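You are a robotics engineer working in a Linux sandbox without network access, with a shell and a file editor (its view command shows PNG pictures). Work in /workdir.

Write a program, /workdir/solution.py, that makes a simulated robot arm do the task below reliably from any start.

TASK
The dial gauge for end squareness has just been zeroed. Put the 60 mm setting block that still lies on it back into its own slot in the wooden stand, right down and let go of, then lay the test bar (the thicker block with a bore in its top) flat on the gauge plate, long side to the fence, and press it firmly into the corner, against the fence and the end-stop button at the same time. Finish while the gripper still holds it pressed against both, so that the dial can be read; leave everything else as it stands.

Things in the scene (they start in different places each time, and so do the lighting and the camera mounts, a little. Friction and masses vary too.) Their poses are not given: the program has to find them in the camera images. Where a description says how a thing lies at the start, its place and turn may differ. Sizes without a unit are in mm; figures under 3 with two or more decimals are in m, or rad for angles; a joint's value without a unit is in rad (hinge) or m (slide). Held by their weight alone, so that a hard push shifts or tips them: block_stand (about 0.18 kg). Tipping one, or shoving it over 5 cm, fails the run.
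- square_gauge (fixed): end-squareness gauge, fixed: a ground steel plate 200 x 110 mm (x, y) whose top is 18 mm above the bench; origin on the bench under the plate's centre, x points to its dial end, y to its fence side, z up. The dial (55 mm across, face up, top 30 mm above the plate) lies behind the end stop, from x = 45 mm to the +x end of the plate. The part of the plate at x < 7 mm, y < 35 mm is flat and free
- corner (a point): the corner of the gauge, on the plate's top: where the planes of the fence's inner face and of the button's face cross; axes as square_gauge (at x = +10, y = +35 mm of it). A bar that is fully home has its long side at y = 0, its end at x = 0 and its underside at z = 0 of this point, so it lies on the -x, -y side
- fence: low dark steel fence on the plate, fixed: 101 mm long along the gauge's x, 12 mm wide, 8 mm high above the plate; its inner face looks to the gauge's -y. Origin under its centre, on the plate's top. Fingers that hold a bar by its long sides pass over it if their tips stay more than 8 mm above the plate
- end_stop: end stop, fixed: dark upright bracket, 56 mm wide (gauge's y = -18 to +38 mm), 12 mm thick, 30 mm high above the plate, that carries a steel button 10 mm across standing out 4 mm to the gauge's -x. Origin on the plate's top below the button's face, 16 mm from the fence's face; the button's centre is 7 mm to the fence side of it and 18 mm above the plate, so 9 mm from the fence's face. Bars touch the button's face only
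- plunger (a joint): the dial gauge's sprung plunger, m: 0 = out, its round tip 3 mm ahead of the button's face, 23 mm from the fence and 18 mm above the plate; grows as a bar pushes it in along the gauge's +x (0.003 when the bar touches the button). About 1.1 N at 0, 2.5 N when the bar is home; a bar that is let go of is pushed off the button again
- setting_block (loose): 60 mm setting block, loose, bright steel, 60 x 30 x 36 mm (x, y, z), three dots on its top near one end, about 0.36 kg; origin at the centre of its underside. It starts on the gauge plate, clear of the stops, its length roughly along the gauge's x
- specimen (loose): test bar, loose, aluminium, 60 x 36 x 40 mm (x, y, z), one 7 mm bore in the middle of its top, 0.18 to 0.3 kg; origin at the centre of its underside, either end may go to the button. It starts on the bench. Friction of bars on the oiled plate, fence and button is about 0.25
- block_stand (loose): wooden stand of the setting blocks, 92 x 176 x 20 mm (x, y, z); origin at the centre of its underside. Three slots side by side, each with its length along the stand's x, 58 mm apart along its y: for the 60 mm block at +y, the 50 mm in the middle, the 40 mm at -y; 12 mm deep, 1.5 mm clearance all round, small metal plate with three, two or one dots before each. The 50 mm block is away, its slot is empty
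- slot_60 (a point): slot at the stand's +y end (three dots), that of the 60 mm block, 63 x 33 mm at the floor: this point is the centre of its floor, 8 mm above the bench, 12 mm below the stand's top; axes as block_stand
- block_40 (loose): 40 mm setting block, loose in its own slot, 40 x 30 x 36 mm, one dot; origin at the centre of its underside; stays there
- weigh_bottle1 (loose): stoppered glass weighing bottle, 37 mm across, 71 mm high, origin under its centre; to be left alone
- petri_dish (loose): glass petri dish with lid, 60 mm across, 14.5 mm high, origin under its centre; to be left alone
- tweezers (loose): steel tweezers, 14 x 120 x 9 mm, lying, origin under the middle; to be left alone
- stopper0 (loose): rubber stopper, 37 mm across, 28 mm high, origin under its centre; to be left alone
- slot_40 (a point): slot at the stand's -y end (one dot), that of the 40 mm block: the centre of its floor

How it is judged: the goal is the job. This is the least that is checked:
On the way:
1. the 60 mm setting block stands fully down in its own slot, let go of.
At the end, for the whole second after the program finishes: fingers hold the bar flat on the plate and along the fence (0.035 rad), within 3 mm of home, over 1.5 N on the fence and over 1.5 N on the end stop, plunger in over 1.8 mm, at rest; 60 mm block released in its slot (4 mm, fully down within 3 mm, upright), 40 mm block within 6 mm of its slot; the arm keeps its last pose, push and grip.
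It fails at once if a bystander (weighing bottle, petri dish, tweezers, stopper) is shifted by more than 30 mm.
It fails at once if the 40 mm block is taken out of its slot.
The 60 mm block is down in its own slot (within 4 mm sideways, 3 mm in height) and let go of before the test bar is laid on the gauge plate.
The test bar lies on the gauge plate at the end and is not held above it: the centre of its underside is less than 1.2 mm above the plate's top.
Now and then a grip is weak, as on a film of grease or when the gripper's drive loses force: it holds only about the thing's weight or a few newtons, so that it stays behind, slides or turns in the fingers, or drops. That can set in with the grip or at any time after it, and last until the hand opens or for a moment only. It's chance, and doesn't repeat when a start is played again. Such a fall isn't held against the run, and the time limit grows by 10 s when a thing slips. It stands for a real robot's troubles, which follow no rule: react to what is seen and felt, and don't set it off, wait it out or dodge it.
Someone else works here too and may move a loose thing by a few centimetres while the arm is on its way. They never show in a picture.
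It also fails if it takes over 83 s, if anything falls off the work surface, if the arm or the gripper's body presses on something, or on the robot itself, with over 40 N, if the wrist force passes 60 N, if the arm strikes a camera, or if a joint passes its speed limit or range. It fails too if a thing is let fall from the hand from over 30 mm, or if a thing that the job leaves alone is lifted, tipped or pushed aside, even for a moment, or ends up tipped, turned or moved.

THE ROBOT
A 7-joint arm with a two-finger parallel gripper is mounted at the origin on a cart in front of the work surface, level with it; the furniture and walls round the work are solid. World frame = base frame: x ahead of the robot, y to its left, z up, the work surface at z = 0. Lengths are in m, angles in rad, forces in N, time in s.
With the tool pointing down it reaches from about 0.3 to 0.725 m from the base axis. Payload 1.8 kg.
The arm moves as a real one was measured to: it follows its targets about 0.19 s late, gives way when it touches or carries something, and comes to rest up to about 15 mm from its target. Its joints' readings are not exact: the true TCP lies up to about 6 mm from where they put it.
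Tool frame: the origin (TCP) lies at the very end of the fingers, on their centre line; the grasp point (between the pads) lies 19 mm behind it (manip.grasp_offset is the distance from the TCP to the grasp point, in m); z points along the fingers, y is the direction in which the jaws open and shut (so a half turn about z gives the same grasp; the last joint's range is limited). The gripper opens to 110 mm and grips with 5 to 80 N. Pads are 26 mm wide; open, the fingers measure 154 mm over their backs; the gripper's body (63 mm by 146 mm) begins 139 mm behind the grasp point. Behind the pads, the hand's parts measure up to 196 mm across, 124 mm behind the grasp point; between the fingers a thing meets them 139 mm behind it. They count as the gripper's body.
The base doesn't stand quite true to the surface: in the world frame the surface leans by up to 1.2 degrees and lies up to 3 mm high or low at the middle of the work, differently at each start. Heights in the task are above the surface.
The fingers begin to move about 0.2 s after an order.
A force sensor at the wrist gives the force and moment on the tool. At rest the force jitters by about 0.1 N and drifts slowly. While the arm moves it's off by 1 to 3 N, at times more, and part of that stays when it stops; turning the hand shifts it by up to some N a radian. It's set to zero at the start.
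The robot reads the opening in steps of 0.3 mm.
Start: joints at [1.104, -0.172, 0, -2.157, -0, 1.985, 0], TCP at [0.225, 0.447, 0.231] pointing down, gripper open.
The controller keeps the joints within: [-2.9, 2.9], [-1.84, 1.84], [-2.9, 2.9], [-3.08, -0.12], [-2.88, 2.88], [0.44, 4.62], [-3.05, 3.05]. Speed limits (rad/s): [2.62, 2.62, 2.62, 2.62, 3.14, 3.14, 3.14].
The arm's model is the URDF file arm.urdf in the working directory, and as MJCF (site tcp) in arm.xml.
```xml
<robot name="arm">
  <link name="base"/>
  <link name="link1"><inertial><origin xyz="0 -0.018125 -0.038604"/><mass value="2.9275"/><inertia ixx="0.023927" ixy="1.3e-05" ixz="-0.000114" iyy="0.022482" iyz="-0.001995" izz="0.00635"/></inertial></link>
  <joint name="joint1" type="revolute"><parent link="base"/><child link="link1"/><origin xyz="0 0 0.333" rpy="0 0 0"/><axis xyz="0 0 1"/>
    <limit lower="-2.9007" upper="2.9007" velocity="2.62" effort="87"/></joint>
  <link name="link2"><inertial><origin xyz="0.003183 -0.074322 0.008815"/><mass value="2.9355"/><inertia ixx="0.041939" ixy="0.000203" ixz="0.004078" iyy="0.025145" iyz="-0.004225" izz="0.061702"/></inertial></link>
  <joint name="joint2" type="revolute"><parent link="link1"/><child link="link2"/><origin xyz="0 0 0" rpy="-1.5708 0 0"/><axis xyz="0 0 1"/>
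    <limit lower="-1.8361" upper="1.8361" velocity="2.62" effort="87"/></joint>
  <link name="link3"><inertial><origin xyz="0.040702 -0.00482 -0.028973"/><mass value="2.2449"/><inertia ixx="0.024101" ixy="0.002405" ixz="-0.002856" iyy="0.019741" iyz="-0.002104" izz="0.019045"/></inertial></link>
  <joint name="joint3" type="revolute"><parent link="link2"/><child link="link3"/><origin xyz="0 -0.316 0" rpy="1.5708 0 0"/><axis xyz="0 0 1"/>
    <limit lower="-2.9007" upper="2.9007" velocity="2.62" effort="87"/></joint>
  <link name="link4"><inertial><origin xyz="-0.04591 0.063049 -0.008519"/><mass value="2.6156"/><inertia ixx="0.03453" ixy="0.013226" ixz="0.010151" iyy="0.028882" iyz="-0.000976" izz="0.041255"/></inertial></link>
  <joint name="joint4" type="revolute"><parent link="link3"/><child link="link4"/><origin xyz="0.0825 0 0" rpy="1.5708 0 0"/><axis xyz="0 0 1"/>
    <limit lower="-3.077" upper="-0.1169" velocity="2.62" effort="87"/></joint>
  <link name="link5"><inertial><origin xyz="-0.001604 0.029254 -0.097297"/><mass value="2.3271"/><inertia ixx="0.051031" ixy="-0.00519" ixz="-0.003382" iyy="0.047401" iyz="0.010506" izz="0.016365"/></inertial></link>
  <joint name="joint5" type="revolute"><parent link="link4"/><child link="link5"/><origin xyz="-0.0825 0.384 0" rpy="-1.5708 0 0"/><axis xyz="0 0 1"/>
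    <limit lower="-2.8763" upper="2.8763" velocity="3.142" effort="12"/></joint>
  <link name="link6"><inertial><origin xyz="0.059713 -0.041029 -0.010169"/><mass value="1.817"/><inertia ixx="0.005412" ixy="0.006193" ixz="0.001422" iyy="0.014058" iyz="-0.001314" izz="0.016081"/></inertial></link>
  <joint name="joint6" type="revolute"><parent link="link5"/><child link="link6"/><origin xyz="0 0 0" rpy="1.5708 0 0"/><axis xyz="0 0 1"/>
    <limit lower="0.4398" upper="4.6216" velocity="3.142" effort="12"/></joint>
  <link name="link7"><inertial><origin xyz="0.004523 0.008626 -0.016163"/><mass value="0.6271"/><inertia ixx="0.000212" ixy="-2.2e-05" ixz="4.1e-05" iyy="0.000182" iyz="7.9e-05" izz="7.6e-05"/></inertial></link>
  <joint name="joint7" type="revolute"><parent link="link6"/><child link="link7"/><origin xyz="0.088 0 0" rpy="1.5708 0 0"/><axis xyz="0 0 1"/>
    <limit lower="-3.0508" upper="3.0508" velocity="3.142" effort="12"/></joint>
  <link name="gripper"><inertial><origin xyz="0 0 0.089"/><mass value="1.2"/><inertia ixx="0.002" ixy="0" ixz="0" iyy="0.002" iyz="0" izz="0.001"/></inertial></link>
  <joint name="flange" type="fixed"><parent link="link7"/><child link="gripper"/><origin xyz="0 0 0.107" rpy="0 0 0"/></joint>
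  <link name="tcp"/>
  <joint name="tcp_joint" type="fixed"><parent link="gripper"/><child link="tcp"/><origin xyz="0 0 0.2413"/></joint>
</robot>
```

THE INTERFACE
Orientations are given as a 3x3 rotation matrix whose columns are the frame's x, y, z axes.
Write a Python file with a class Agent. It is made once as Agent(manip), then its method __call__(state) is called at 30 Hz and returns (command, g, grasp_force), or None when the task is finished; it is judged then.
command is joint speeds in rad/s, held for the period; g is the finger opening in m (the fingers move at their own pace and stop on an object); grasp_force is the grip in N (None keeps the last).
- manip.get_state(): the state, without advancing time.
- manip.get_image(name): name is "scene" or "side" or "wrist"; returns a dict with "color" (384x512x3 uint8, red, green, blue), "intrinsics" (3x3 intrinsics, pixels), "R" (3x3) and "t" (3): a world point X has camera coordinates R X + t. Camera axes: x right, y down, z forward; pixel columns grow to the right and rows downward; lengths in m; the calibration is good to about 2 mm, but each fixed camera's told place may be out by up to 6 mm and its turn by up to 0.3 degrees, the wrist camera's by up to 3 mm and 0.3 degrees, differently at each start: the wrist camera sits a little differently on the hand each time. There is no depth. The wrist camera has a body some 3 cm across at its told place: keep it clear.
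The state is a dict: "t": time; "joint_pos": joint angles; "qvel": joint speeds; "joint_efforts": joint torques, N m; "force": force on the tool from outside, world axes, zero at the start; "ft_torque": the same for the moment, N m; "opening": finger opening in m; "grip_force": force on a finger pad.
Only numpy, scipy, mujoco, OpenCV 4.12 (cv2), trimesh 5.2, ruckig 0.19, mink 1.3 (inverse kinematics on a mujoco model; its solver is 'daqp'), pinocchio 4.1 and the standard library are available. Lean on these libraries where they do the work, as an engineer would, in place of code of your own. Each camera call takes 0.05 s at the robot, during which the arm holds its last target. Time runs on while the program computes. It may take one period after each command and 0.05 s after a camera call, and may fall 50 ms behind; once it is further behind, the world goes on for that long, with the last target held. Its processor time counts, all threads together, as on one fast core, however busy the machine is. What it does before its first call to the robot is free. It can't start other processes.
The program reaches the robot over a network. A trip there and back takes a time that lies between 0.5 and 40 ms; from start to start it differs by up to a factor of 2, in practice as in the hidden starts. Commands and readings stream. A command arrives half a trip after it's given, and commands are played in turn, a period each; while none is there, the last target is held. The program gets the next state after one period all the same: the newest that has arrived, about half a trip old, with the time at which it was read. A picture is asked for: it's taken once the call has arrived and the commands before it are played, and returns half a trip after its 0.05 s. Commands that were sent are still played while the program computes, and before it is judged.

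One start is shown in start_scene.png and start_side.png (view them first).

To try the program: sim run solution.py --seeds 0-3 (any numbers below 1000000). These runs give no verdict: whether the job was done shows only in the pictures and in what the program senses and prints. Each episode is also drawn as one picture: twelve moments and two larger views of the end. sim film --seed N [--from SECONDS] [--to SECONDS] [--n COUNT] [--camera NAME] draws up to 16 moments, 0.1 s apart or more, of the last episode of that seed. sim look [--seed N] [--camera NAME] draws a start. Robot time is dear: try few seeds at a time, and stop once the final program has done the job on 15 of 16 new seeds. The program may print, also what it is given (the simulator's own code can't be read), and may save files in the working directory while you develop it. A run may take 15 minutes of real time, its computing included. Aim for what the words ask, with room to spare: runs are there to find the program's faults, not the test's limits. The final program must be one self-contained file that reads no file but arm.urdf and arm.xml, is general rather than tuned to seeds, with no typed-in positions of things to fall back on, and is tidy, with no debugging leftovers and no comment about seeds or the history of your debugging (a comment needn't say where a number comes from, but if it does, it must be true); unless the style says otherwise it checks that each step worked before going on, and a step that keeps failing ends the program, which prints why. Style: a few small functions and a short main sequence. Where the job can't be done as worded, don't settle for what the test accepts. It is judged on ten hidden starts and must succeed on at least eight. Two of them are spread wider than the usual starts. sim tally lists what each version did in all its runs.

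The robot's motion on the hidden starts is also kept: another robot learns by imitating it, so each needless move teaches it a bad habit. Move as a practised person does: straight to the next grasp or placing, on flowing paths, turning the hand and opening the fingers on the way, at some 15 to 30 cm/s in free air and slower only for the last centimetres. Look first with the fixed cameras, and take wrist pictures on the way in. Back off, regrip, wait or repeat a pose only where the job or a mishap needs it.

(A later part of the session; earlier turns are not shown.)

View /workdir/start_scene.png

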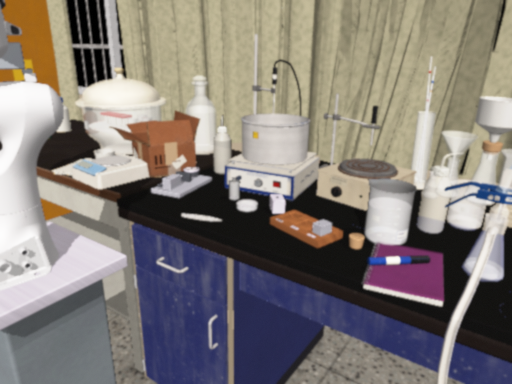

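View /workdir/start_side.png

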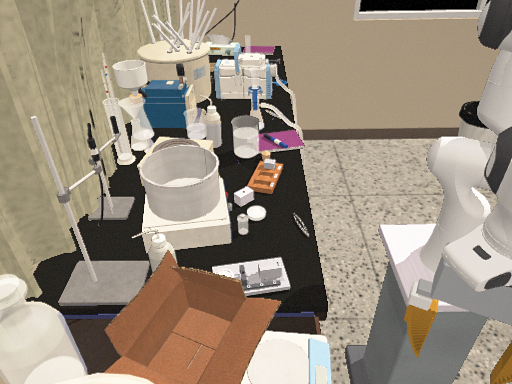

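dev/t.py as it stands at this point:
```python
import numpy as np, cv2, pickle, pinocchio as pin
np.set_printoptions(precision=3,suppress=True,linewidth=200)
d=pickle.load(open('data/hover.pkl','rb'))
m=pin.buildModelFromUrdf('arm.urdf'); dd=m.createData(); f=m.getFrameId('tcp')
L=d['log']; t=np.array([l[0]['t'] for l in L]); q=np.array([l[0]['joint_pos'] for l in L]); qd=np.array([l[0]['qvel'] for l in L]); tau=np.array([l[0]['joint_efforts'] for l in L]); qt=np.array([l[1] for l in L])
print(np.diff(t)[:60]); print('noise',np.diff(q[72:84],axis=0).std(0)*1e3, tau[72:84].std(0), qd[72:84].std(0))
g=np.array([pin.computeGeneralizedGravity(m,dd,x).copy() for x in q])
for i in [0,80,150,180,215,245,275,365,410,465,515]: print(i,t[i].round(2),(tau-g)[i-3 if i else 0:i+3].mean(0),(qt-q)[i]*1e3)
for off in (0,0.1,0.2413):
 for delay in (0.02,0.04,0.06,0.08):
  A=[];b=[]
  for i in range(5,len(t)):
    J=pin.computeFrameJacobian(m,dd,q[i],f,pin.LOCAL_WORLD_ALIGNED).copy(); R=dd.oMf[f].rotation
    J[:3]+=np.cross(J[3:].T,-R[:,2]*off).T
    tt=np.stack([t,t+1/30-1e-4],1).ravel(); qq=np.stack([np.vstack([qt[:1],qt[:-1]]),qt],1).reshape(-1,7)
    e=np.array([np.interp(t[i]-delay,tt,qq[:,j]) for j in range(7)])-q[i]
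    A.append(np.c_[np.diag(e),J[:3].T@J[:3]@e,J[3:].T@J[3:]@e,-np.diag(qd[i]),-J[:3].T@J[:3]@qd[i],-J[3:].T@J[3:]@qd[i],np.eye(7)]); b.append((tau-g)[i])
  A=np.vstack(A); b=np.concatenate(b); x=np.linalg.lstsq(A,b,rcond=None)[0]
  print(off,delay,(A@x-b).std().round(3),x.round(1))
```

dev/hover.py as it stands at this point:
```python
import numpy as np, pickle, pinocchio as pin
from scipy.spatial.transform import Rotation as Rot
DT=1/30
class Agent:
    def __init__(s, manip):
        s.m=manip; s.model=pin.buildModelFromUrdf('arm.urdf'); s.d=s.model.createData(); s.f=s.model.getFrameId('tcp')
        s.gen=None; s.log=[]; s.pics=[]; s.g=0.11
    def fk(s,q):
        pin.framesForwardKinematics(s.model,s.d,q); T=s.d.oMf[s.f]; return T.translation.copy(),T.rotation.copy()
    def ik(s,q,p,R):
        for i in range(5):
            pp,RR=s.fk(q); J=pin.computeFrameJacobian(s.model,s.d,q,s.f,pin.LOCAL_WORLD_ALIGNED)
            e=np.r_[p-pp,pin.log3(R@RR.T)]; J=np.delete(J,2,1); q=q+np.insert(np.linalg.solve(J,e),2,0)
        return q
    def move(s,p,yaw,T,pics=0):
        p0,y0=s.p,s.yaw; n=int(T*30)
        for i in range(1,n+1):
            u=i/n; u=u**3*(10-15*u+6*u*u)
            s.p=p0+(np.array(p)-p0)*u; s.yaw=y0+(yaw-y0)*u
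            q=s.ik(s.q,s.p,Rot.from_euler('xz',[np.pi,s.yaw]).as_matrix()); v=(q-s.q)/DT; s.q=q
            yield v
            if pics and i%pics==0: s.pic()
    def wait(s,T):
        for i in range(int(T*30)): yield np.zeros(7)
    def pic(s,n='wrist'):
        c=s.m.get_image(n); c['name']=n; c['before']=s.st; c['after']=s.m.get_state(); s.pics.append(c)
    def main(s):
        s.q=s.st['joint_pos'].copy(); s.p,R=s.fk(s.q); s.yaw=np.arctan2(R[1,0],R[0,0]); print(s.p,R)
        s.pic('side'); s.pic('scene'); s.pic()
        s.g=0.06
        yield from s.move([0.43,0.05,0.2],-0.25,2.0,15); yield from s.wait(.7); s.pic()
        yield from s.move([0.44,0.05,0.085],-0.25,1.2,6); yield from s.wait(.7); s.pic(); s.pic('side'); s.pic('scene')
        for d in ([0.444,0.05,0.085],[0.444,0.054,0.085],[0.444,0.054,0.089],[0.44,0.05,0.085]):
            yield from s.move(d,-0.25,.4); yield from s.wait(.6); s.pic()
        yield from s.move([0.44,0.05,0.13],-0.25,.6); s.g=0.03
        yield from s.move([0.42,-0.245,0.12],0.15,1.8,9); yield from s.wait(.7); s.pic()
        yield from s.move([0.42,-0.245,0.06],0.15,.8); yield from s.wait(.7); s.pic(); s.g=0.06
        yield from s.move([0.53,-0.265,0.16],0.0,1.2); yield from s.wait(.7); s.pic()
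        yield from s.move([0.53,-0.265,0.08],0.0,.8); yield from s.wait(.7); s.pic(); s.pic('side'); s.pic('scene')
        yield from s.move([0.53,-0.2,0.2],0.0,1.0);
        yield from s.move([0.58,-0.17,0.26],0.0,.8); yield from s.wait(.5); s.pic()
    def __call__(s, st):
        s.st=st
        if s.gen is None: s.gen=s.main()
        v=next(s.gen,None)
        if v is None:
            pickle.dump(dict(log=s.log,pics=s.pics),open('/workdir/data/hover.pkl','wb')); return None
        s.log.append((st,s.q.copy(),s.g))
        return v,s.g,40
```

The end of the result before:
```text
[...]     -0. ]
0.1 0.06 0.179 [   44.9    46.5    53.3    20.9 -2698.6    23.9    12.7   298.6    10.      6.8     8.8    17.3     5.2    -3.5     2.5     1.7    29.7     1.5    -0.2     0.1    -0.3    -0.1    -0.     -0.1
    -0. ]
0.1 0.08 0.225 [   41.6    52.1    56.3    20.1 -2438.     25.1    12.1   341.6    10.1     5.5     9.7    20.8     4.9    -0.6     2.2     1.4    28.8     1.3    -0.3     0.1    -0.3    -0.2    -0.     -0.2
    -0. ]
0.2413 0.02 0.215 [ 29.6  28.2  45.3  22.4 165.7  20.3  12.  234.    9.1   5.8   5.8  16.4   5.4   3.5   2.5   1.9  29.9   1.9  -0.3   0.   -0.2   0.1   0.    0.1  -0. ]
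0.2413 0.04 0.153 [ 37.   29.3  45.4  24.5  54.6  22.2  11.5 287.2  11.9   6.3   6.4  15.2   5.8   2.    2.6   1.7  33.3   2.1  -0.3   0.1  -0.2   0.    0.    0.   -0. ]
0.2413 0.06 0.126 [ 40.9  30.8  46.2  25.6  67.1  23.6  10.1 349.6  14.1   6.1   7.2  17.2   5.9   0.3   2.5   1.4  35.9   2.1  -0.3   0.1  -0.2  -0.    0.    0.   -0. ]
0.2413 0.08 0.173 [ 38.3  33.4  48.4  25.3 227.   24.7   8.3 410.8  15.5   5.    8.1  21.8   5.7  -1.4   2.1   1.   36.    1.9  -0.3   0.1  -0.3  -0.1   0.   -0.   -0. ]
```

```bash
cd /workdir; cat > dev/plot.py <<'E'
import numpy as np, cv2
def plot(panels,fn,W=1500,H=190,marks=()):
    cols=[(0,0,220),(0,150,0),(220,0,0),(0,160,200),(160,0,160),(120,120,0),(0,0,0)]
    out=[]
    for p in panels:
        name,x,Y=p[:3]; Y=np.asarray(Y,float).reshape(len(x),-1); im=np.full((H,W,3),255,np.uint8)
        lo,hi=p[3] if len(p)>3 else (np.nanmin(Y),np.nanmax(Y)+1e-9)
        fx=lambda v:(50+(v-np.min(x))/np.ptp(x)*(W-60)); fy=lambda v:H-15-(np.clip(v,lo,hi)-lo)/(hi-lo)*(H-30)
        for v in np.linspace(lo,hi,5): cv2.line(im,(50,int(fy(v))),(W,int(fy(v))),(220,)*3); cv2.putText(im,'%.3g'%v,(0,int(fy(v))+4),0,.4,(0,0,0))
        stp=10**np.floor(np.log10(np.ptp(x)/4)); stp*=2 if np.ptp(x)/stp>30 else 1
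        for v in np.arange(np.ceil(np.min(x)/stp)*stp,np.max(x),stp): cv2.line(im,(int(fx(v)),0),(int(fx(v)),H-12),(230,)*3); cv2.putText(im,'%.3g'%v,(int(fx(v)),H-2),0,.35,(0,0,0))
        for k in range(Y.shape[1]):
            pts=np.c_[fx(x),fy(np.nan_to_num(Y[:,k]))].astype(np.int32)
            if name[0]=='.':
                for q in pts: cv2.circle(im,tuple(map(int,q)),1,cols[k],-1)
            else: cv2.polylines(im,[pts],False,cols[k],1,cv2.LINE_AA)
        cv2.putText(im,name,(60,12),0,.45,(0,0,0)); out.append(im)
    cv2.imwrite(fn,np.vstack(out))
E
cat > dev/t.py <<'E'
import numpy as np, cv2, pickle, pinocchio as pin
from plot import plot
np.set_printoptions(precision=3,suppress=True,linewidth=200)
d=pickle.load(open('data/hover.pkl','rb'))
m=pin.buildModelFromUrdf('arm.urdf'); dd=m.createData(); f=m.getFrameId('tcp')
m.armature[:]=[.17,.142,.112,.115,.0456,.0421,.0293]
L=d['log']; t=np.array([l[0]['t'] for l in L]); q=np.array([l[0]['joint_pos'] for l in L]); qd=np.array([l[0]['qvel'] for l in L]); tau=np.array([l[0]['joint_efforts'] for l in L]); qt=np.array([l[1] for l in L])
qdd=np.gradient(qd,t,axis=0)
r=tau-np.array([pin.rnea(m,dd,*x).copy() for x in zip(q,qd,qdd)])
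plot([('.j%d'%(j+1),np.clip(qd[:,j],-.3,.3),r[:,j]) for j in range(7)],'pics/t.png',W=900,H=170)
E
python3 dev/t.py
```

View /workdir/pics/t.png

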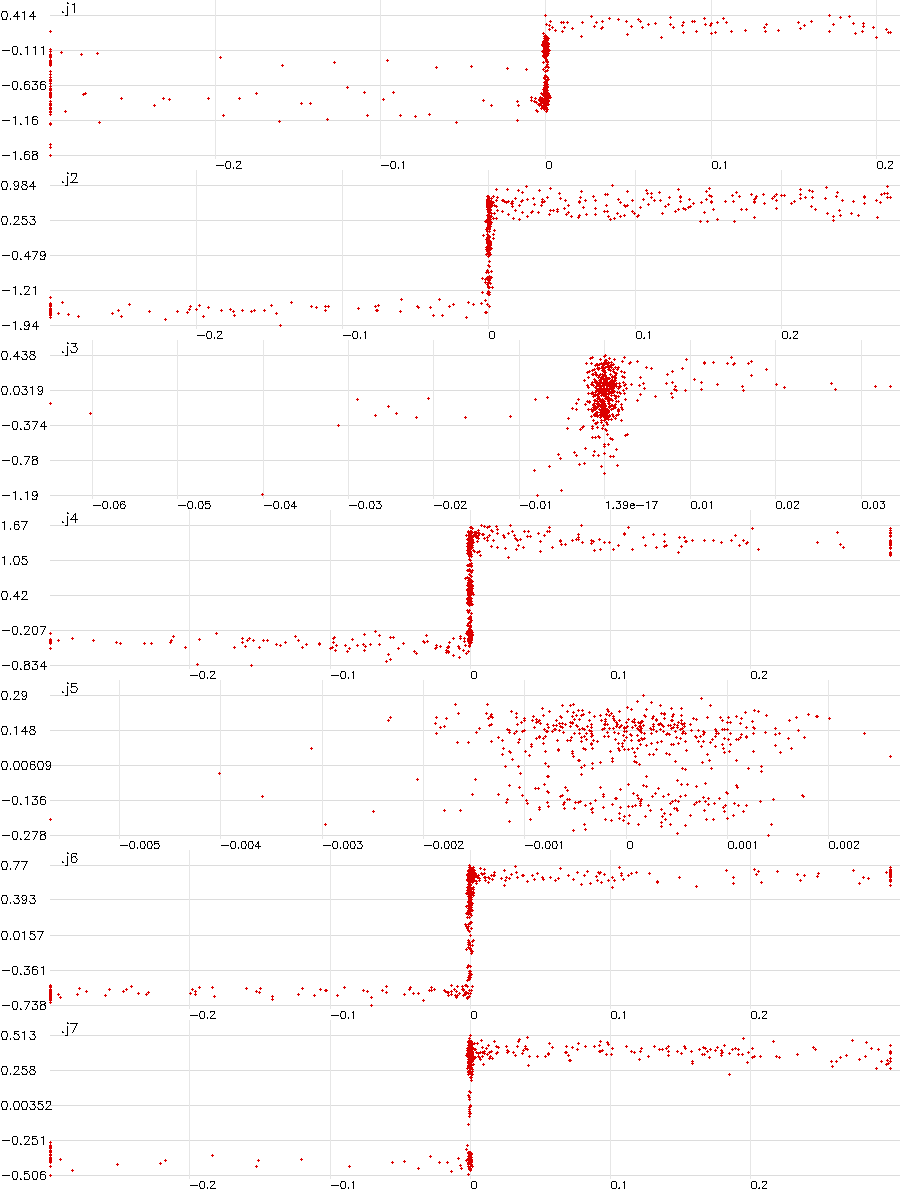

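```bash
cd /workdir; cat > dev/t.py <<'E'
import numpy as np, cv2, pickle
d=pickle.load(open('data/hover.pkl','rb'))
w=[c for c in d['pics'] if c['name']=='wrist']
def z(i,x,y,W=300,H=270): return cv2.resize(w[i]['color'][y:y+H,x:x+W,::-1],None,fx=3,fy=3,interpolation=cv2.INTER_CUBIC)
cv2.imwrite('pics/t.png',np.vstack([np.hstack([z(12,100,0),z(19,20,0)]),np.hstack([z(24,190,60),z(26,100,20)])]))
print(w[24]['color'][142:160,260]); print(w[24]['color'][180,205:220])
E
python3 dev/t.py
```

View /workdir/pics/t.png

```text
[[ 45  45  42]
 [ 46  46  43]
 [ 46  45  42]
 [ 51  47  43]
 [ 74  58  46]
 [107  76  53]
 [128  88  57]
 [146  99  61]
 [189 127  78]
 [229 156  96]
 [240 169 104]
 [243 173 107]
 [243 174 106]
 [244 175 106]
 [244 176 107]
 [245 177 108]
 [245 178 108]
 [246 179 108]]
[[ 28  28  27]
 [ 30  29  27]
 [ 31  31  29]
 [ 53  41  33]
 [120  81  53]
 [203 136  85]
 [242 174 106]
 [250 190 116]
 [251 194 118]
 [251 194 118]
 [251 194 118]
 [251 194 118]
 [251 193 118]
 [251 194 118]
 [251 194 118]]
```

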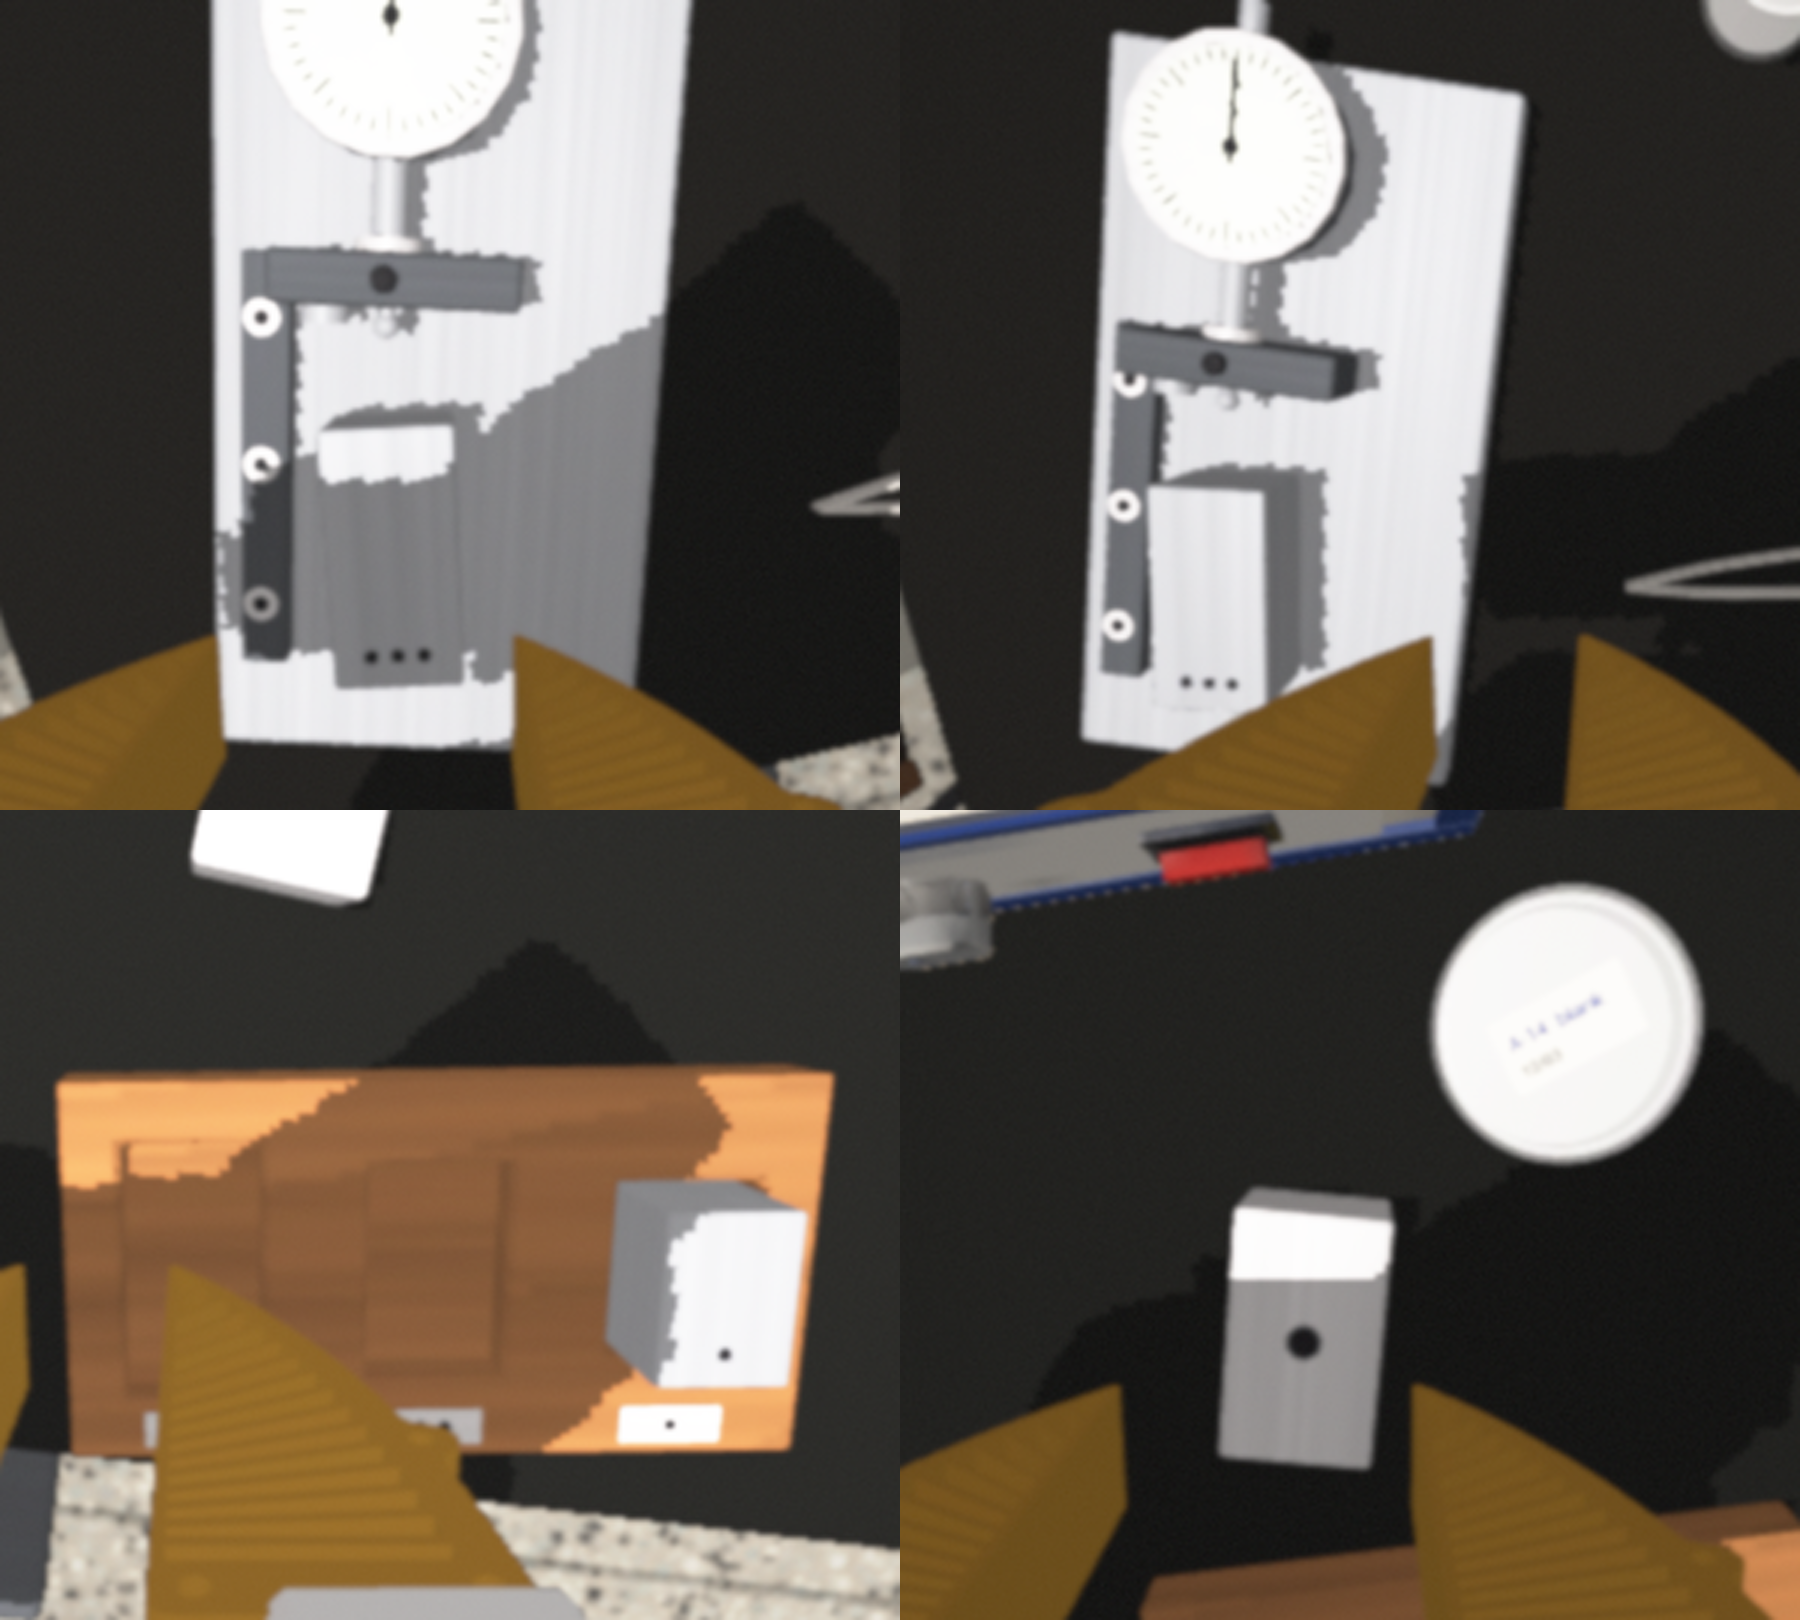

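```bash
cd /workdir; cat > dev/vis.py <<'E'
import cv2, numpy as np, pinocchio as pin
from itertools import product
cv2.setNumThreads(1)
MM = 1e-3

def pose(x=0.0, y=0.0, z=0.0, yaw=0.0, pitch=0.0, roll=0.0):
    return pin.SE3(pin.rpy.rpyToMatrix(float(roll), float(pitch), float(yaw)), np.array([x, y, z], float))

def place(frame, points):
    return points @ frame.rotation.T + frame.translation

def heading(frame):
    return np.arctan2(frame.rotation[1, 0], frame.rotation[0, 0])

def box(x, y, z):
    return np.array([x, y, z], float).T * MM

class Shape:
    def __init__(self, boxes, dots=(), spacing=5):
        self.boxes = np.array(boxes)
        self.dots = np.array(dots, float).reshape(-1, 3) * MM
        self.corners = np.array(list(product(*self.boxes[0].T)))
        points, axes = [], []
        for bounds, axis in product(self.boxes, range(3)):
            size = bounds[1] - bounds[0]
            count = int(size[axis] / (spacing * MM))
            ticks = [np.unique(side) for side in bounds.T]
            ticks[axis] = bounds[0, axis] + (np.arange(count) + 0.5) / max(count, 1) * size[axis]
            points += product(*ticks)
            axes += [axis] * (len(points) - len(axes))
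        self.points, self.tangents = np.array(points), np.eye(3)[axes]
    def exposed(self, points, eye):
        with np.errstate(divide='ignore',invalid='ignore'):
            solid = self.boxes + np.array([[0.2], [-0.2]]) * MM
            cuts = (solid[:, :, None] - points) / (eye - points)
        solid = (solid[:,1]>solid[:,0]).all(1)
        enter, leave = cuts.min(1).max(2), cuts.max(1).min(2)
        return ~((leave > np.maximum(enter, 0))[solid]).any(0)

def sample(image, uv):
    uv = uv.astype(np.float32)
    return cv2.remap(image, uv.reshape(len(uv), -1, 2), None, cv2.INTER_LINEAR).reshape(uv.shape[:-1] + image.shape[2:])

class View:
    def __init__(self, shot):
        self.colour = shot["color"]
        self.P = shot["intrinsics"] @ np.c_[shot["R"], shot["t"]]
        self.eye = -shot["R"].T @ shot["t"]
        self.grey = cv2.GaussianBlur(cv2.cvtColor(self.colour, cv2.COLOR_RGB2GRAY).astype(np.float32), (0, 0), 0.6)
        self.clear = np.full(self.grey.shape, 255, np.uint8)
    def project(self, points):
        h = points @ self.P[:, :3].T + self.P[:, 3]
        return h[..., :2] / h[..., 2:]

def fit(shape, view, T, sigma, windows=(6,4,3,2,1.5,1.0)):
    prior=T
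    for w in windows:
        vis=shape.exposed(shape.points,T.actInv(view.eye))
        p=shape.points[vis]; t=shape.tangents[vis]
        uv=view.project(place(T,p)); d=view.project(place(T,p+t*MM))-uv; n=d[:,::-1]*[1,-1]/np.linalg.norm(d,axis=1)[:,None]
        ok=sample(view.clear,uv)==255; p,uv,n=p[ok],uv[ok],n[ok]
        s=np.arange(-int(2*w)-2,int(2*w)+3.)
        prof=sample(view.grey,uv[:,None]+s[:,None]*n[:,None]); g=np.abs(prof[:,2:]-prof[:,:-2])/2
        a,b,c=g[:,:-2],g[:,1:-1],g[:,2:]
        off=s[2:-2]+0.5*(a-c)/np.minimum(a-2*b+c,-1e-6)
        q=((b>a)&(b>=c))*b**2/(b**2+16)*np.exp(-0.5*np.minimum(off/w,10)**2)
        k=q.argmax(1); i=np.arange(len(k)); r=off[i,k]; wt=q[i,k]
        J=np.stack([((view.project(place(T*pin.exp6(e*1e-4),p))-uv)*n).sum(1)/1e-4 for e in np.eye(6)],1)
        H=J.T@(J*wt[:,None])+np.diag(1/np.square(sigma))
        T=T*pin.exp6(np.linalg.solve(H,J.T@(wt*r)+pin.log6(T.actInv(prior)).vector/np.square(sigma)))
    return T,wt.mean(),uv,n,r,wt
E
cat > dev/t.py <<'E'
import pickle
from vis import *
np.set_printoptions(precision=2,suppress=True,linewidth=200)
d=pickle.load(open('data/hover.pkl','rb'))
w=[c for c in d['pics'] if c['name']=='wrist']
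G=Shape([box((-100,100),(-55,55),(0,18)),box((14,26),(-18,38),(18,48))])
S=Shape([box((-46,46),(-88,88),(0,20))])
def mask(v):
    h=cv2.cvtColor(v.colour,cv2.COLOR_RGB2HSV); m=((h[...,0]>16)&(h[...,0]<26)&(h[...,1]>165)).astype(np.uint8); m[:205]=0
    v.clear[cv2.dilate(cv2.morphologyEx(m,cv2.MORPH_OPEN,np.ones((3,3))),np.ones((9,9)))>0]=0
def rect(v,T,z,a,b):
    X,Y=np.meshgrid(np.arange(a,-a,-.25),np.arange(b,-b,-.25),indexing='ij')
    im=sample(v.colour,v.project(place(T,np.stack([X,Y,X*0+z],-1)*MM)))[...,::-1].copy()
    for x in range(-a//10*10,a,10): cv2.putText(im,'_%d'%x,(0,int((a-x)*4)),0,.35,(0,255,0))
    for y in range(-b//10*10,b,10): cv2.putText(im,'|%d'%y,(int((b-y)*4)-1,10),0,.35,(0,255,0))
    return im
res={}
for sh,T,idx in ((G,pose(.49,.05,0,-.3),[5,4,3,5,6,7,8,9,10,11,12,13,14,15,16,17,18,19]),(S,pose(.425,-.3,0,.17),[23,22,21,22,23,24])):
  for i in idx:
    v=View(w[i]); mask(v)
    if i in(5,23): T=fit(sh,v,T,[.02,.02,.002,.002,.002,.1],(20,20,15,15,10,10,8))[0]
    T,q,uv,n,r,wt=fit(sh,v,T,[.02,.02,.01,.02,.02,.1]); res[i]=(v,T)
    print(i,T.translation*1e3,np.degrees(pin.rpy.matrixToRpy(T.rotation)),round(q,2),np.sqrt((r*r*wt).sum()/wt.sum()).round(2))
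a=np.hstack([rect(*res[12],z,110,65) for z in (26,48,54)])
b=np.hstack([rect(*res[i],20,55,97) for i in (21,24)]); 
cv2.imwrite('pics/t.png',np.vstack([a[:,:1552],b]))
pickle.dump({i:T.homogeneous for i,(v,T) in res.items()},open('data/hoverT.pkl','wb'))
E
python3 dev/t.py
```

View /workdir/pics/t.png

```text
5 [491.51  19.64   7.45] [ -0.79  -0.18 -16.09] 0.9 0.31
4 [491.56  19.59   7.54] [ -1.22  -0.28 -16.08] 0.88 0.32
3 [493.24  18.45   4.93] [ -1.76   0.7  -16.22] 0.83 0.52
5 [491.46  19.55   7.49] [ -1.15  -0.14 -16.09] 0.89 0.32
6 [491.49  19.58   7.51] [ -0.93  -0.21 -16.09] 0.89 0.31
7 [491.5   19.58   7.37] [ -1.09  -0.14 -16.1 ] 0.88 0.3
8 [491.48  19.79   7.07] [ -1.1    0.16 -16.08] 0.9 0.31
9 [491.75  20.2    6.97] [ -1.16   0.27 -16.04] 0.92 0.3
10 [492.08  20.6    6.9 ] [ -1.09   0.26 -15.91] 0.92 0.27
11 [492.24  20.89   6.49] [ -0.01   0.35 -15.92] 0.91 0.31
12 [492.22  20.98   6.45] [  0.23   0.36 -15.95] 0.9 0.31
13 [492.26  20.99   6.34] [  0.6    0.32 -15.93] 0.87 0.34
14 [492.28  20.99   6.37] [  0.5    0.36 -15.96] 0.88 0.33
15 [492.33  21.04   6.24] [  1.15   0.34 -15.94] 0.87 0.36
16 [492.34  21.03   6.27] [  1.2    0.26 -15.91] 0.89 0.35
17 [492.26  20.62   6.66] [  2.04   0.18 -15.99] 0.86 0.35
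18 [491.6   20.39   6.22] [  0.51   0.55 -15.99] 0.86 0.33
19 [491.02  21.35   3.35] [  2.23   0.93 -15.77] 0.76 0.58
23 [ 420.85 -316.34  -38.97] [0.01 3.6  9.  ] 0.71 0.47
22 [ 420.68 -316.28  -41.24] [0.04 4.45 8.89] 0.74 0.34
21 [ 421.06 -320.57  -42.59] [0.14 4.81 8.51] 0.66 0.55
22 [ 420.63 -316.28  -41.2 ] [0.12 4.78 8.89] 0.74 0.34
23 [ 420.3  -315.99  -41.09] [0.4  4.94 8.97] 0.76 0.31
24 [ 419.92 -315.37  -33.64] [-0.35  6.6   9.65] 0.61 0.63
```

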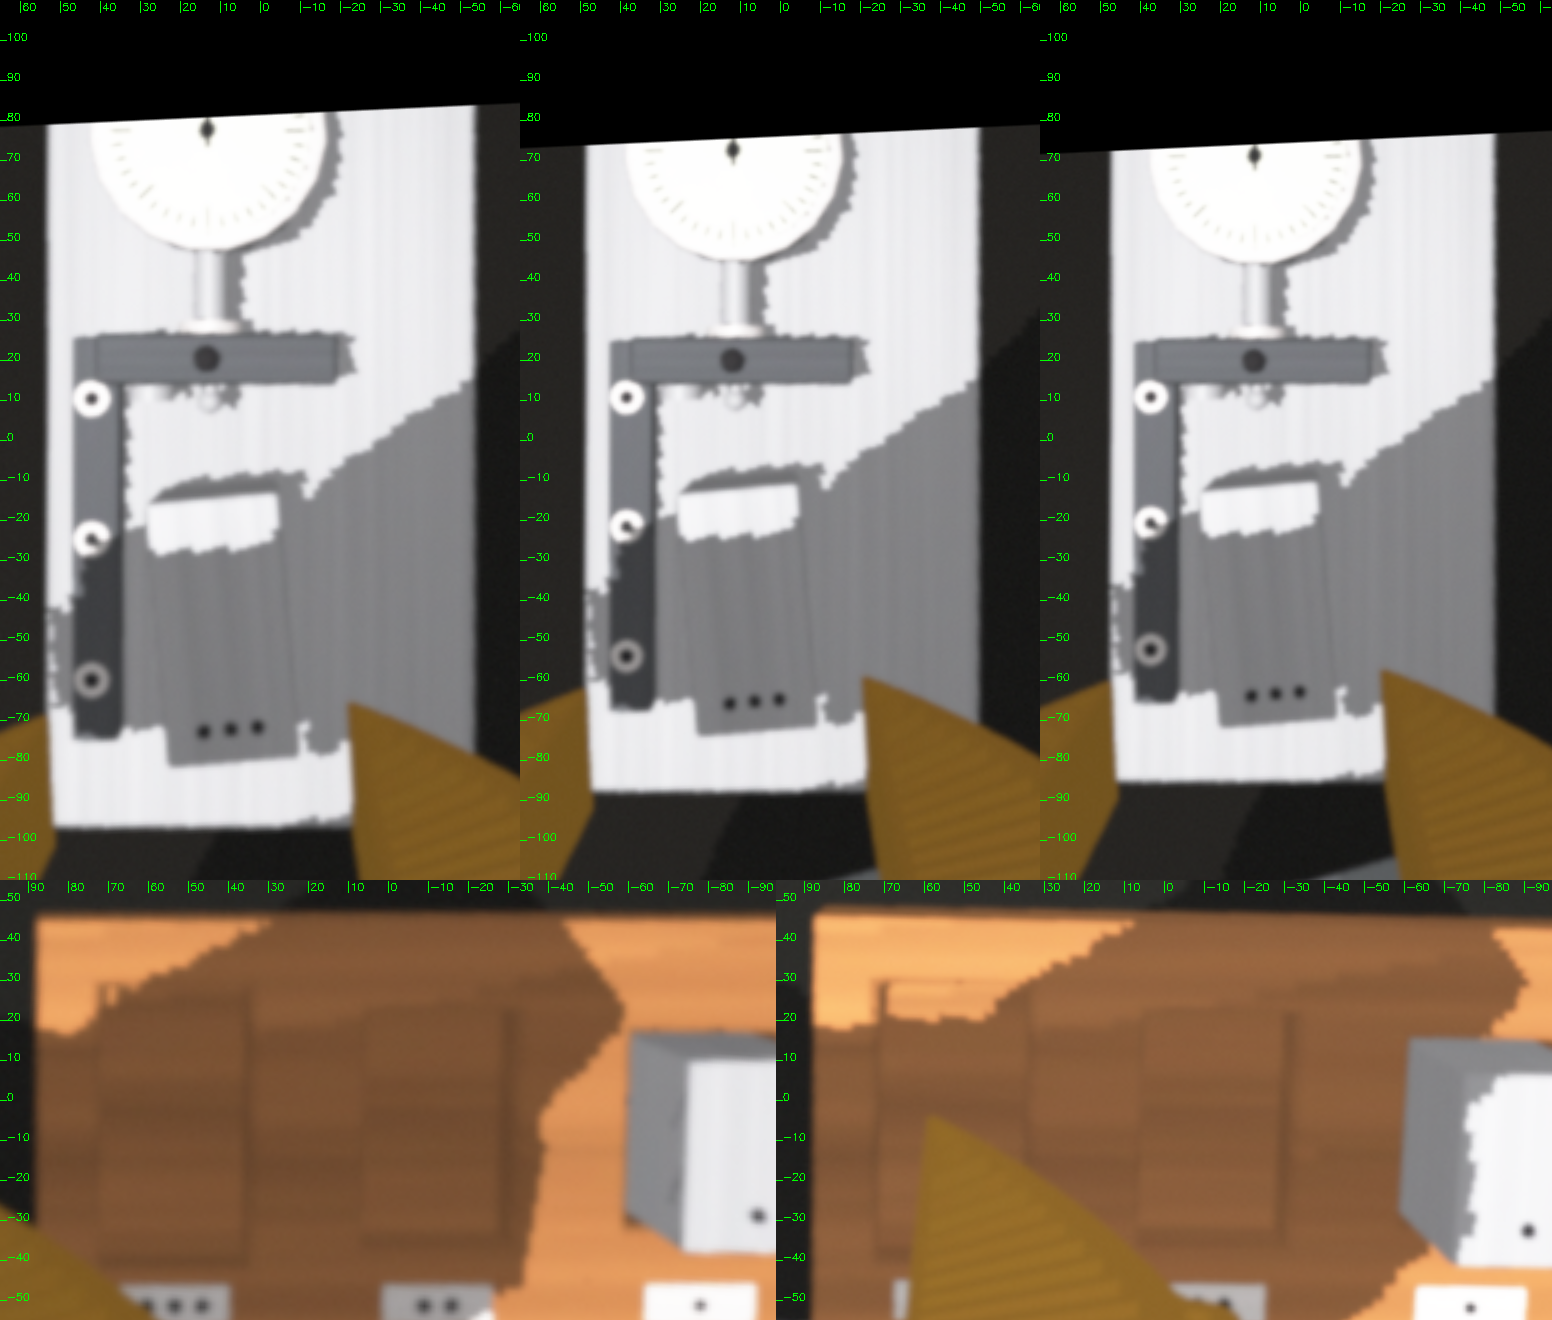

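```bash
cd /workdir; cat > dev/t2.py <<'E'
import pickle
from vis import *
from scipy.optimize import least_squares
np.set_printoptions(precision=2,suppress=True,linewidth=200)
d=pickle.load(open('data/hover.pkl','rb'))
w=[c for c in d['pics'] if c['name']=='wrist']
G=Shape([box((-100,100),(-55,55),(0,18)),box((14,26),(-18,38),(18,48)),box((-75,26),(35,47),(18,26))])
S=Shape([box((-46,46),(-88,88),(0,20))])
def mask(v):
    h=cv2.cvtColor(v.colour,cv2.COLOR_RGB2HSV); m=((h[...,0]>16)&(h[...,0]<26)&(h[...,1]>165)).astype(np.uint8); m[:205]=0
    v.clear[cv2.dilate(cv2.morphologyEx(m,cv2.MORPH_OPEN,np.ones((3,3))),np.ones((9,9)))>0]=0
def rect(v,T,z,a,b):
    X,Y=np.meshgrid(np.arange(a,-a,-.25),np.arange(b,-b,-.25),indexing='ij')
    im=sample(v.colour,v.project(place(T,np.stack([X,Y,X*0+z],-1)*MM)))[...,::-1].copy()
    for x in range(-a//10*10,a,10): cv2.putText(im,'_%d'%x,(0,int((a-x)*4)),0,.35,(0,255,0))
    for y in range(-b//10*10,b,10): cv2.putText(im,'|%d'%y,(int((b-y)*4)-1,10),0,.35,(0,255,0))
    return im
res={}
for sh,T0,idx in ((G,pose(.4915,.0205,.0065,-.279),[3,4,5,8,9,10,12,16,17,18,19]),(S,pose(.425,-.31,.005,.157),[21,22,23,24])):
  for i in idx:
    v=View(w[i]); mask(v); T=T0
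    if sh is S:
        T=max((fit(sh,v,T0*pose(x,y),[.02,.02,.002,.002,.002,.1]) for x in np.arange(-.015,.015,.005) for y in np.arange(-.02,.02,.005)),key=lambda f:f[1])[0]
    T,q,uv,n,r,wt=fit(sh,v,T,[.02,.02,.01,.01,.01,.1],(2,1.5,1,1,1)); res[i]=(v,T)
    print(i,T.translation*1e3,np.degrees(pin.rpy.matrixToRpy(T.rotation)),round(q,2),np.sqrt((r*r*wt).sum()/wt.sum()).round(2))
def spot(v,uv):
    D=cv2.GaussianBlur(v.grey,(0,0),2.5)-cv2.GaussianBlur(v.grey,(0,0),1.2)
    g=np.stack(np.meshgrid(*[np.arange(-4,4.01,.1)]*2),-1); s=cv2.remap(D,(uv+g).astype(np.float32),None,cv2.INTER_CUBIC); return uv+g.reshape(-1,2)[s.argmax()]
for p,idx in [((10,42,27),[3,5,12,18]),((-25,42,27),[3,5,18,19]),((-60,42,27),[3,5,12,18,19]),((20,12,48),[3,5,12,18,19]),((72.5,12,48),[5,12,18,19])]+[((-63.3,y,54),[3,5,12,18,19]) for y in (13,7,1)]:
    obs=[(res[i],spot(res[i][0],res[i][0].project(place(res[i][1],np.array(p)*MM)))) for i in idx]
    o=least_squares(lambda x:np.concatenate([v.project(place(T,x*MM))-u for (v,T),u in obs]),p); print(p,o.x,o.fun)
b=np.vstack([np.hstack([rect(*res[i],20,55,97) for i in ii]) for ii in ((21,22),(23,24))]); 
cv2.imwrite('pics/t.png',b)
E
python3 dev/t2.py
```

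View /workdir/pics/t.png

```text
3 [493.41  18.77   5.83] [ -0.81   0.32 -16.12] 0.85 0.51
4 [491.52  19.7    6.65] [  0.26  -0.07 -16.  ] 0.85 0.45
5 [491.48  19.66   6.75] [  0.16  -0.04 -16.02] 0.86 0.45
8 [491.65  19.85   6.67] [  0.43   0.07 -16.  ] 0.87 0.42
9 [491.88  20.31   6.55] [  0.37   0.19 -16.02] 0.87 0.41
10 [492.22  20.71   6.68] [  0.24   0.16 -15.93] 0.87 0.4
12 [492.28  20.95   6.43] [  0.37   0.28 -15.97] 0.85 0.43
16 [492.29  20.91   6.34] [  0.33   0.27 -15.94] 0.85 0.44
17 [492.06  20.39   6.36] [  0.67   0.3  -15.97] 0.85 0.39
18 [491.61  20.25   6.23] [  0.     0.54 -15.98] 0.82 0.43
19 [490.8   21.09   4.32] [  0.92   0.66 -15.91] 0.73 0.61
21 [ 426.09 -319.54    4.6 ] [0.17 1.17 8.38] 0.78 0.54
22 [ 425.63 -319.89    4.32] [-0.33  1.48  8.57] 0.83 0.53
23 [ 425.59 -319.96    4.38] [-0.32  1.45  8.58] 0.81 0.55
24 [ 426.57 -319.56    4.75] [0.47 0.53 8.54] 0.71 0.29
(10, 42, 27) [ 8.95 40.85 35.06] [-1.95 -3.58  3.58 -3.05 -0.09  2.26 -0.39  2.2 ]
(-25, 42, 27) [-25.83  41.06  31.58] [-2.86 -3.05  3.92 -2.82  0.25  2.11 -0.63  1.87]
(-60, 42, 27) [-59.81  39.95  31.82] [-1.62 -3.25 -2.62 -3.36  1.88  2.05  1.5   1.4   0.53  1.26]
(20, 12, 48) [20.24 10.79 51.26] [-0.09  1.26  0.92  1.11 -0.42 -1.51  0.17  0.39 -0.66 -0.57]
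(72.5, 12, 48) [72.24 11.88 49.46] [-0.16  0.17  0.15 -0.03 -0.08 -0.19  0.02  0.08]
(-63.3, 13, 54) [-63.25  12.03  56.82] [-0.05 -0.55  0.31  0.42  0.21  0.34 -0.47  0.21  0.19 -0.53]
(-63.3, 7, 54) [-64.6    7.44  49.79] [ 2.26  1.91 -0.87  0.92 -1.46 -0.27 -0.78  0.14  1.07 -1.43]
(-63.3, 1, 54) [-62.19   0.11  56.87] [-0.19 -0.47  0.17  0.34  0.24  0.38  0.02  0.25 -0.1  -0.67]
```

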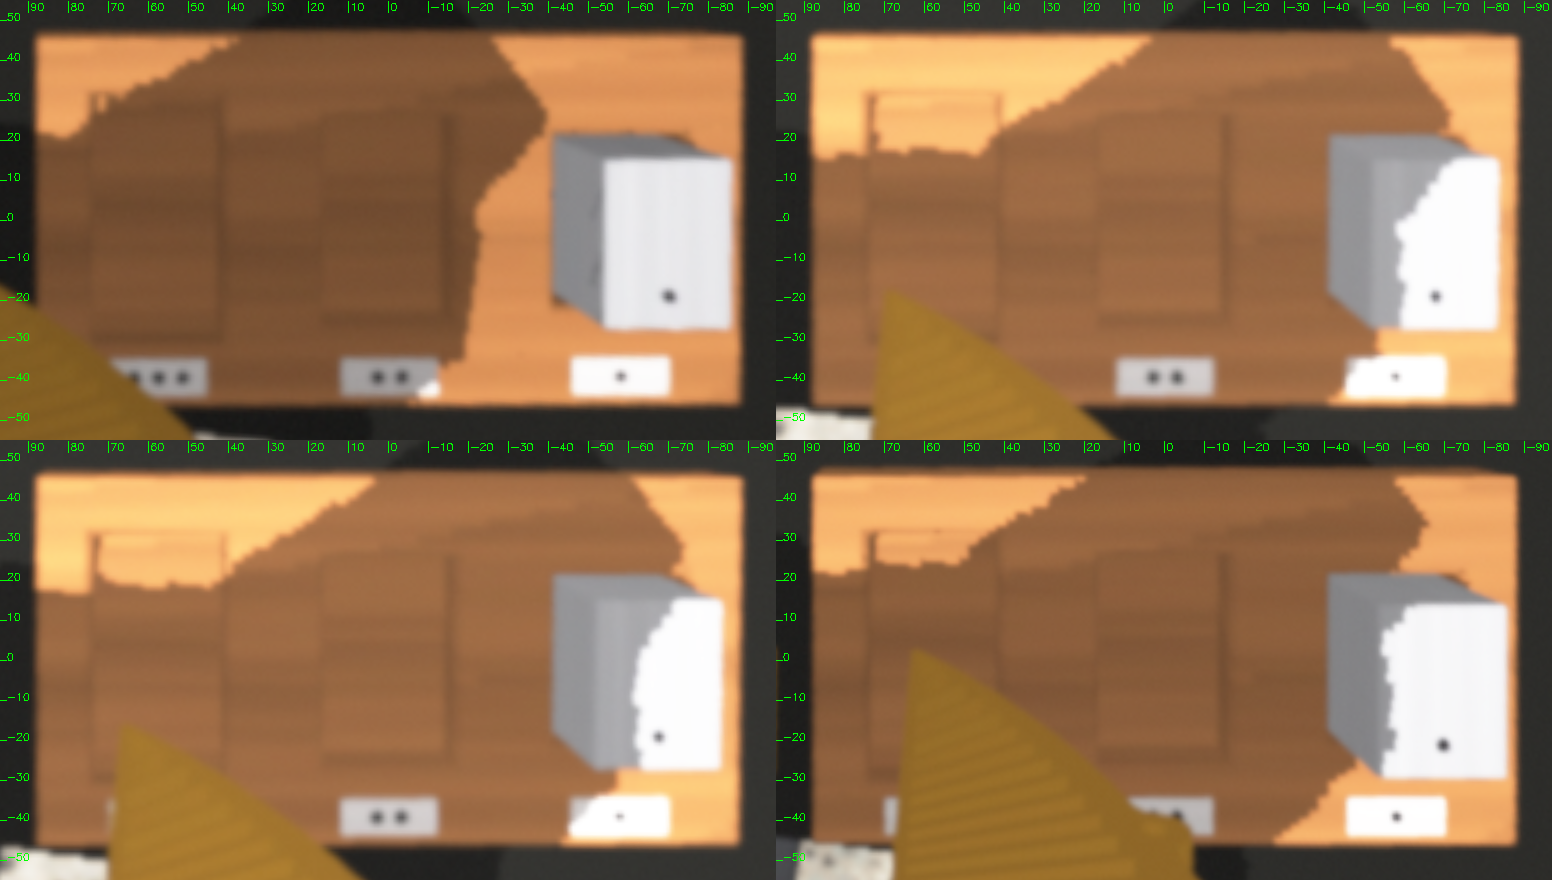

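```bash
cd /workdir; cat > dev/plant.py <<'E'
"""Offline stand-in for the arm, fitted to the hover log."""
import mujoco, numpy as np
KQ=np.array([40,30,50,25,35,25,10.]); KX=np.array([400]*3+[15]*3); DQ=np.array([4,6,5,5,3,2,1.]); DX=np.array([37]*3+[2]*3)
class Plant:
    def __init__(s,fs=1.0,delay=0.055,q0=(1.104,-.172,0,-2.157,0,1.985,0),seed=0):
        x=open('/workdir/arm.xml').read().replace('<site name="tcp"','<site name="fl"/><site name="tcp"').replace('<worldbody>','<option timestep="0.002" gravity="0 0 0" integrator="implicitfast" noslip_iterations="3"/><worldbody>')
        s.m=mujoco.MjModel.from_xml_string(x); s.d=mujoco.MjData(s.m); s.d.qpos[:]=q0
        s.m.dof_frictionloss[:]=np.array([.57,1.12,.5,.92,.8,.62,.4])*fs; s.m.dof_solref[:]=[.004,1]; s.m.dof_solimp[:,:2]=.999
        s.bias=np.array([-.28,-.5,-.2,.47,0,.03,0]); s.T=[0,]; s.Q=[np.array(q0,float)]; s.delay=delay; s.load=np.zeros(3); s.trace=[]; s.rng=np.random.default_rng(seed)
        mujoco.mj_forward(s.m,s.d); s.grasp_offset=.0189
    def get_state(s): return dict(t=s.d.time,joint_pos=s.d.qpos.copy(),qvel=s.d.qvel+s.rng.normal(0,.001,7),force=s.load.copy(),ft_torque=np.zeros(3),opening=.11,grip_force=0,joint_efforts=np.zeros(7))
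    def advance(s,v,dt):
        s.T.append(s.T[-1]+dt); s.Q.append(s.Q[-1]+v*dt); T=np.array(s.T[-9:]); Q=np.array(s.Q[-9:]); J=np.zeros((6,7)); Jt=np.zeros((3,7))
        while s.d.time<s.T[-1]-1e-3:
            qt=np.array([np.interp(s.d.time-s.delay,T,Q[:,j]) for j in range(7)])
            mujoco.mj_jacSite(s.m,s.d,J[:3],J[3:],0); mujoco.mj_jacSite(s.m,s.d,Jt,None,1)
            s.d.qfrc_applied[:]=(np.diag(KQ)+J.T*KX@J)@(qt-s.d.qpos)-(np.diag(DQ)+J.T*DX@J)@s.d.qvel-s.bias+Jt.T@s.load+s.d.qfrc_bias
            mujoco.mj_step(s.m,s.d)
if __name__=='__main__':
    import pickle
    np.set_printoptions(precision=1,suppress=True)
    L=pickle.load(open('/workdir/data/hover.pkl','rb'))['log']
    for delay in (.04,.055,.07):
        p=Plant(delay=delay); E=[]; qp=L[0][0]['joint_pos']
        for (st,q,g),(nx,_,_) in zip(L,L[1:]):
            gap=nx['t']-st['t']-1/30
            if gap>.004: p.advance(np.zeros(7),gap)
            p.advance((q-qp)*30,1/30); qp=q; E.append(p.d.qpos-nx['joint_pos'])
        print(delay,np.std(E,0)*1e3,np.mean(E,0)*1e3)
E
python3 dev/plant.py
```

```text
0.04 [8.8 6.5 3.8 7.3 0.  7.  8.3] [-3.2 -0.   3.1  0.1  0.  -0.5  2.4]
0.055 [6.1 4.9 3.8 5.2 0.  4.8 5.3] [-2.2 -0.2  3.1 -0.2  0.  -0.3  2.6]
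0.07 [3.9 3.5 3.8 3.4 0.  2.8 2.4] [-1.3 -0.4  3.1 -0.6  0.  -0.2  2.7]
```

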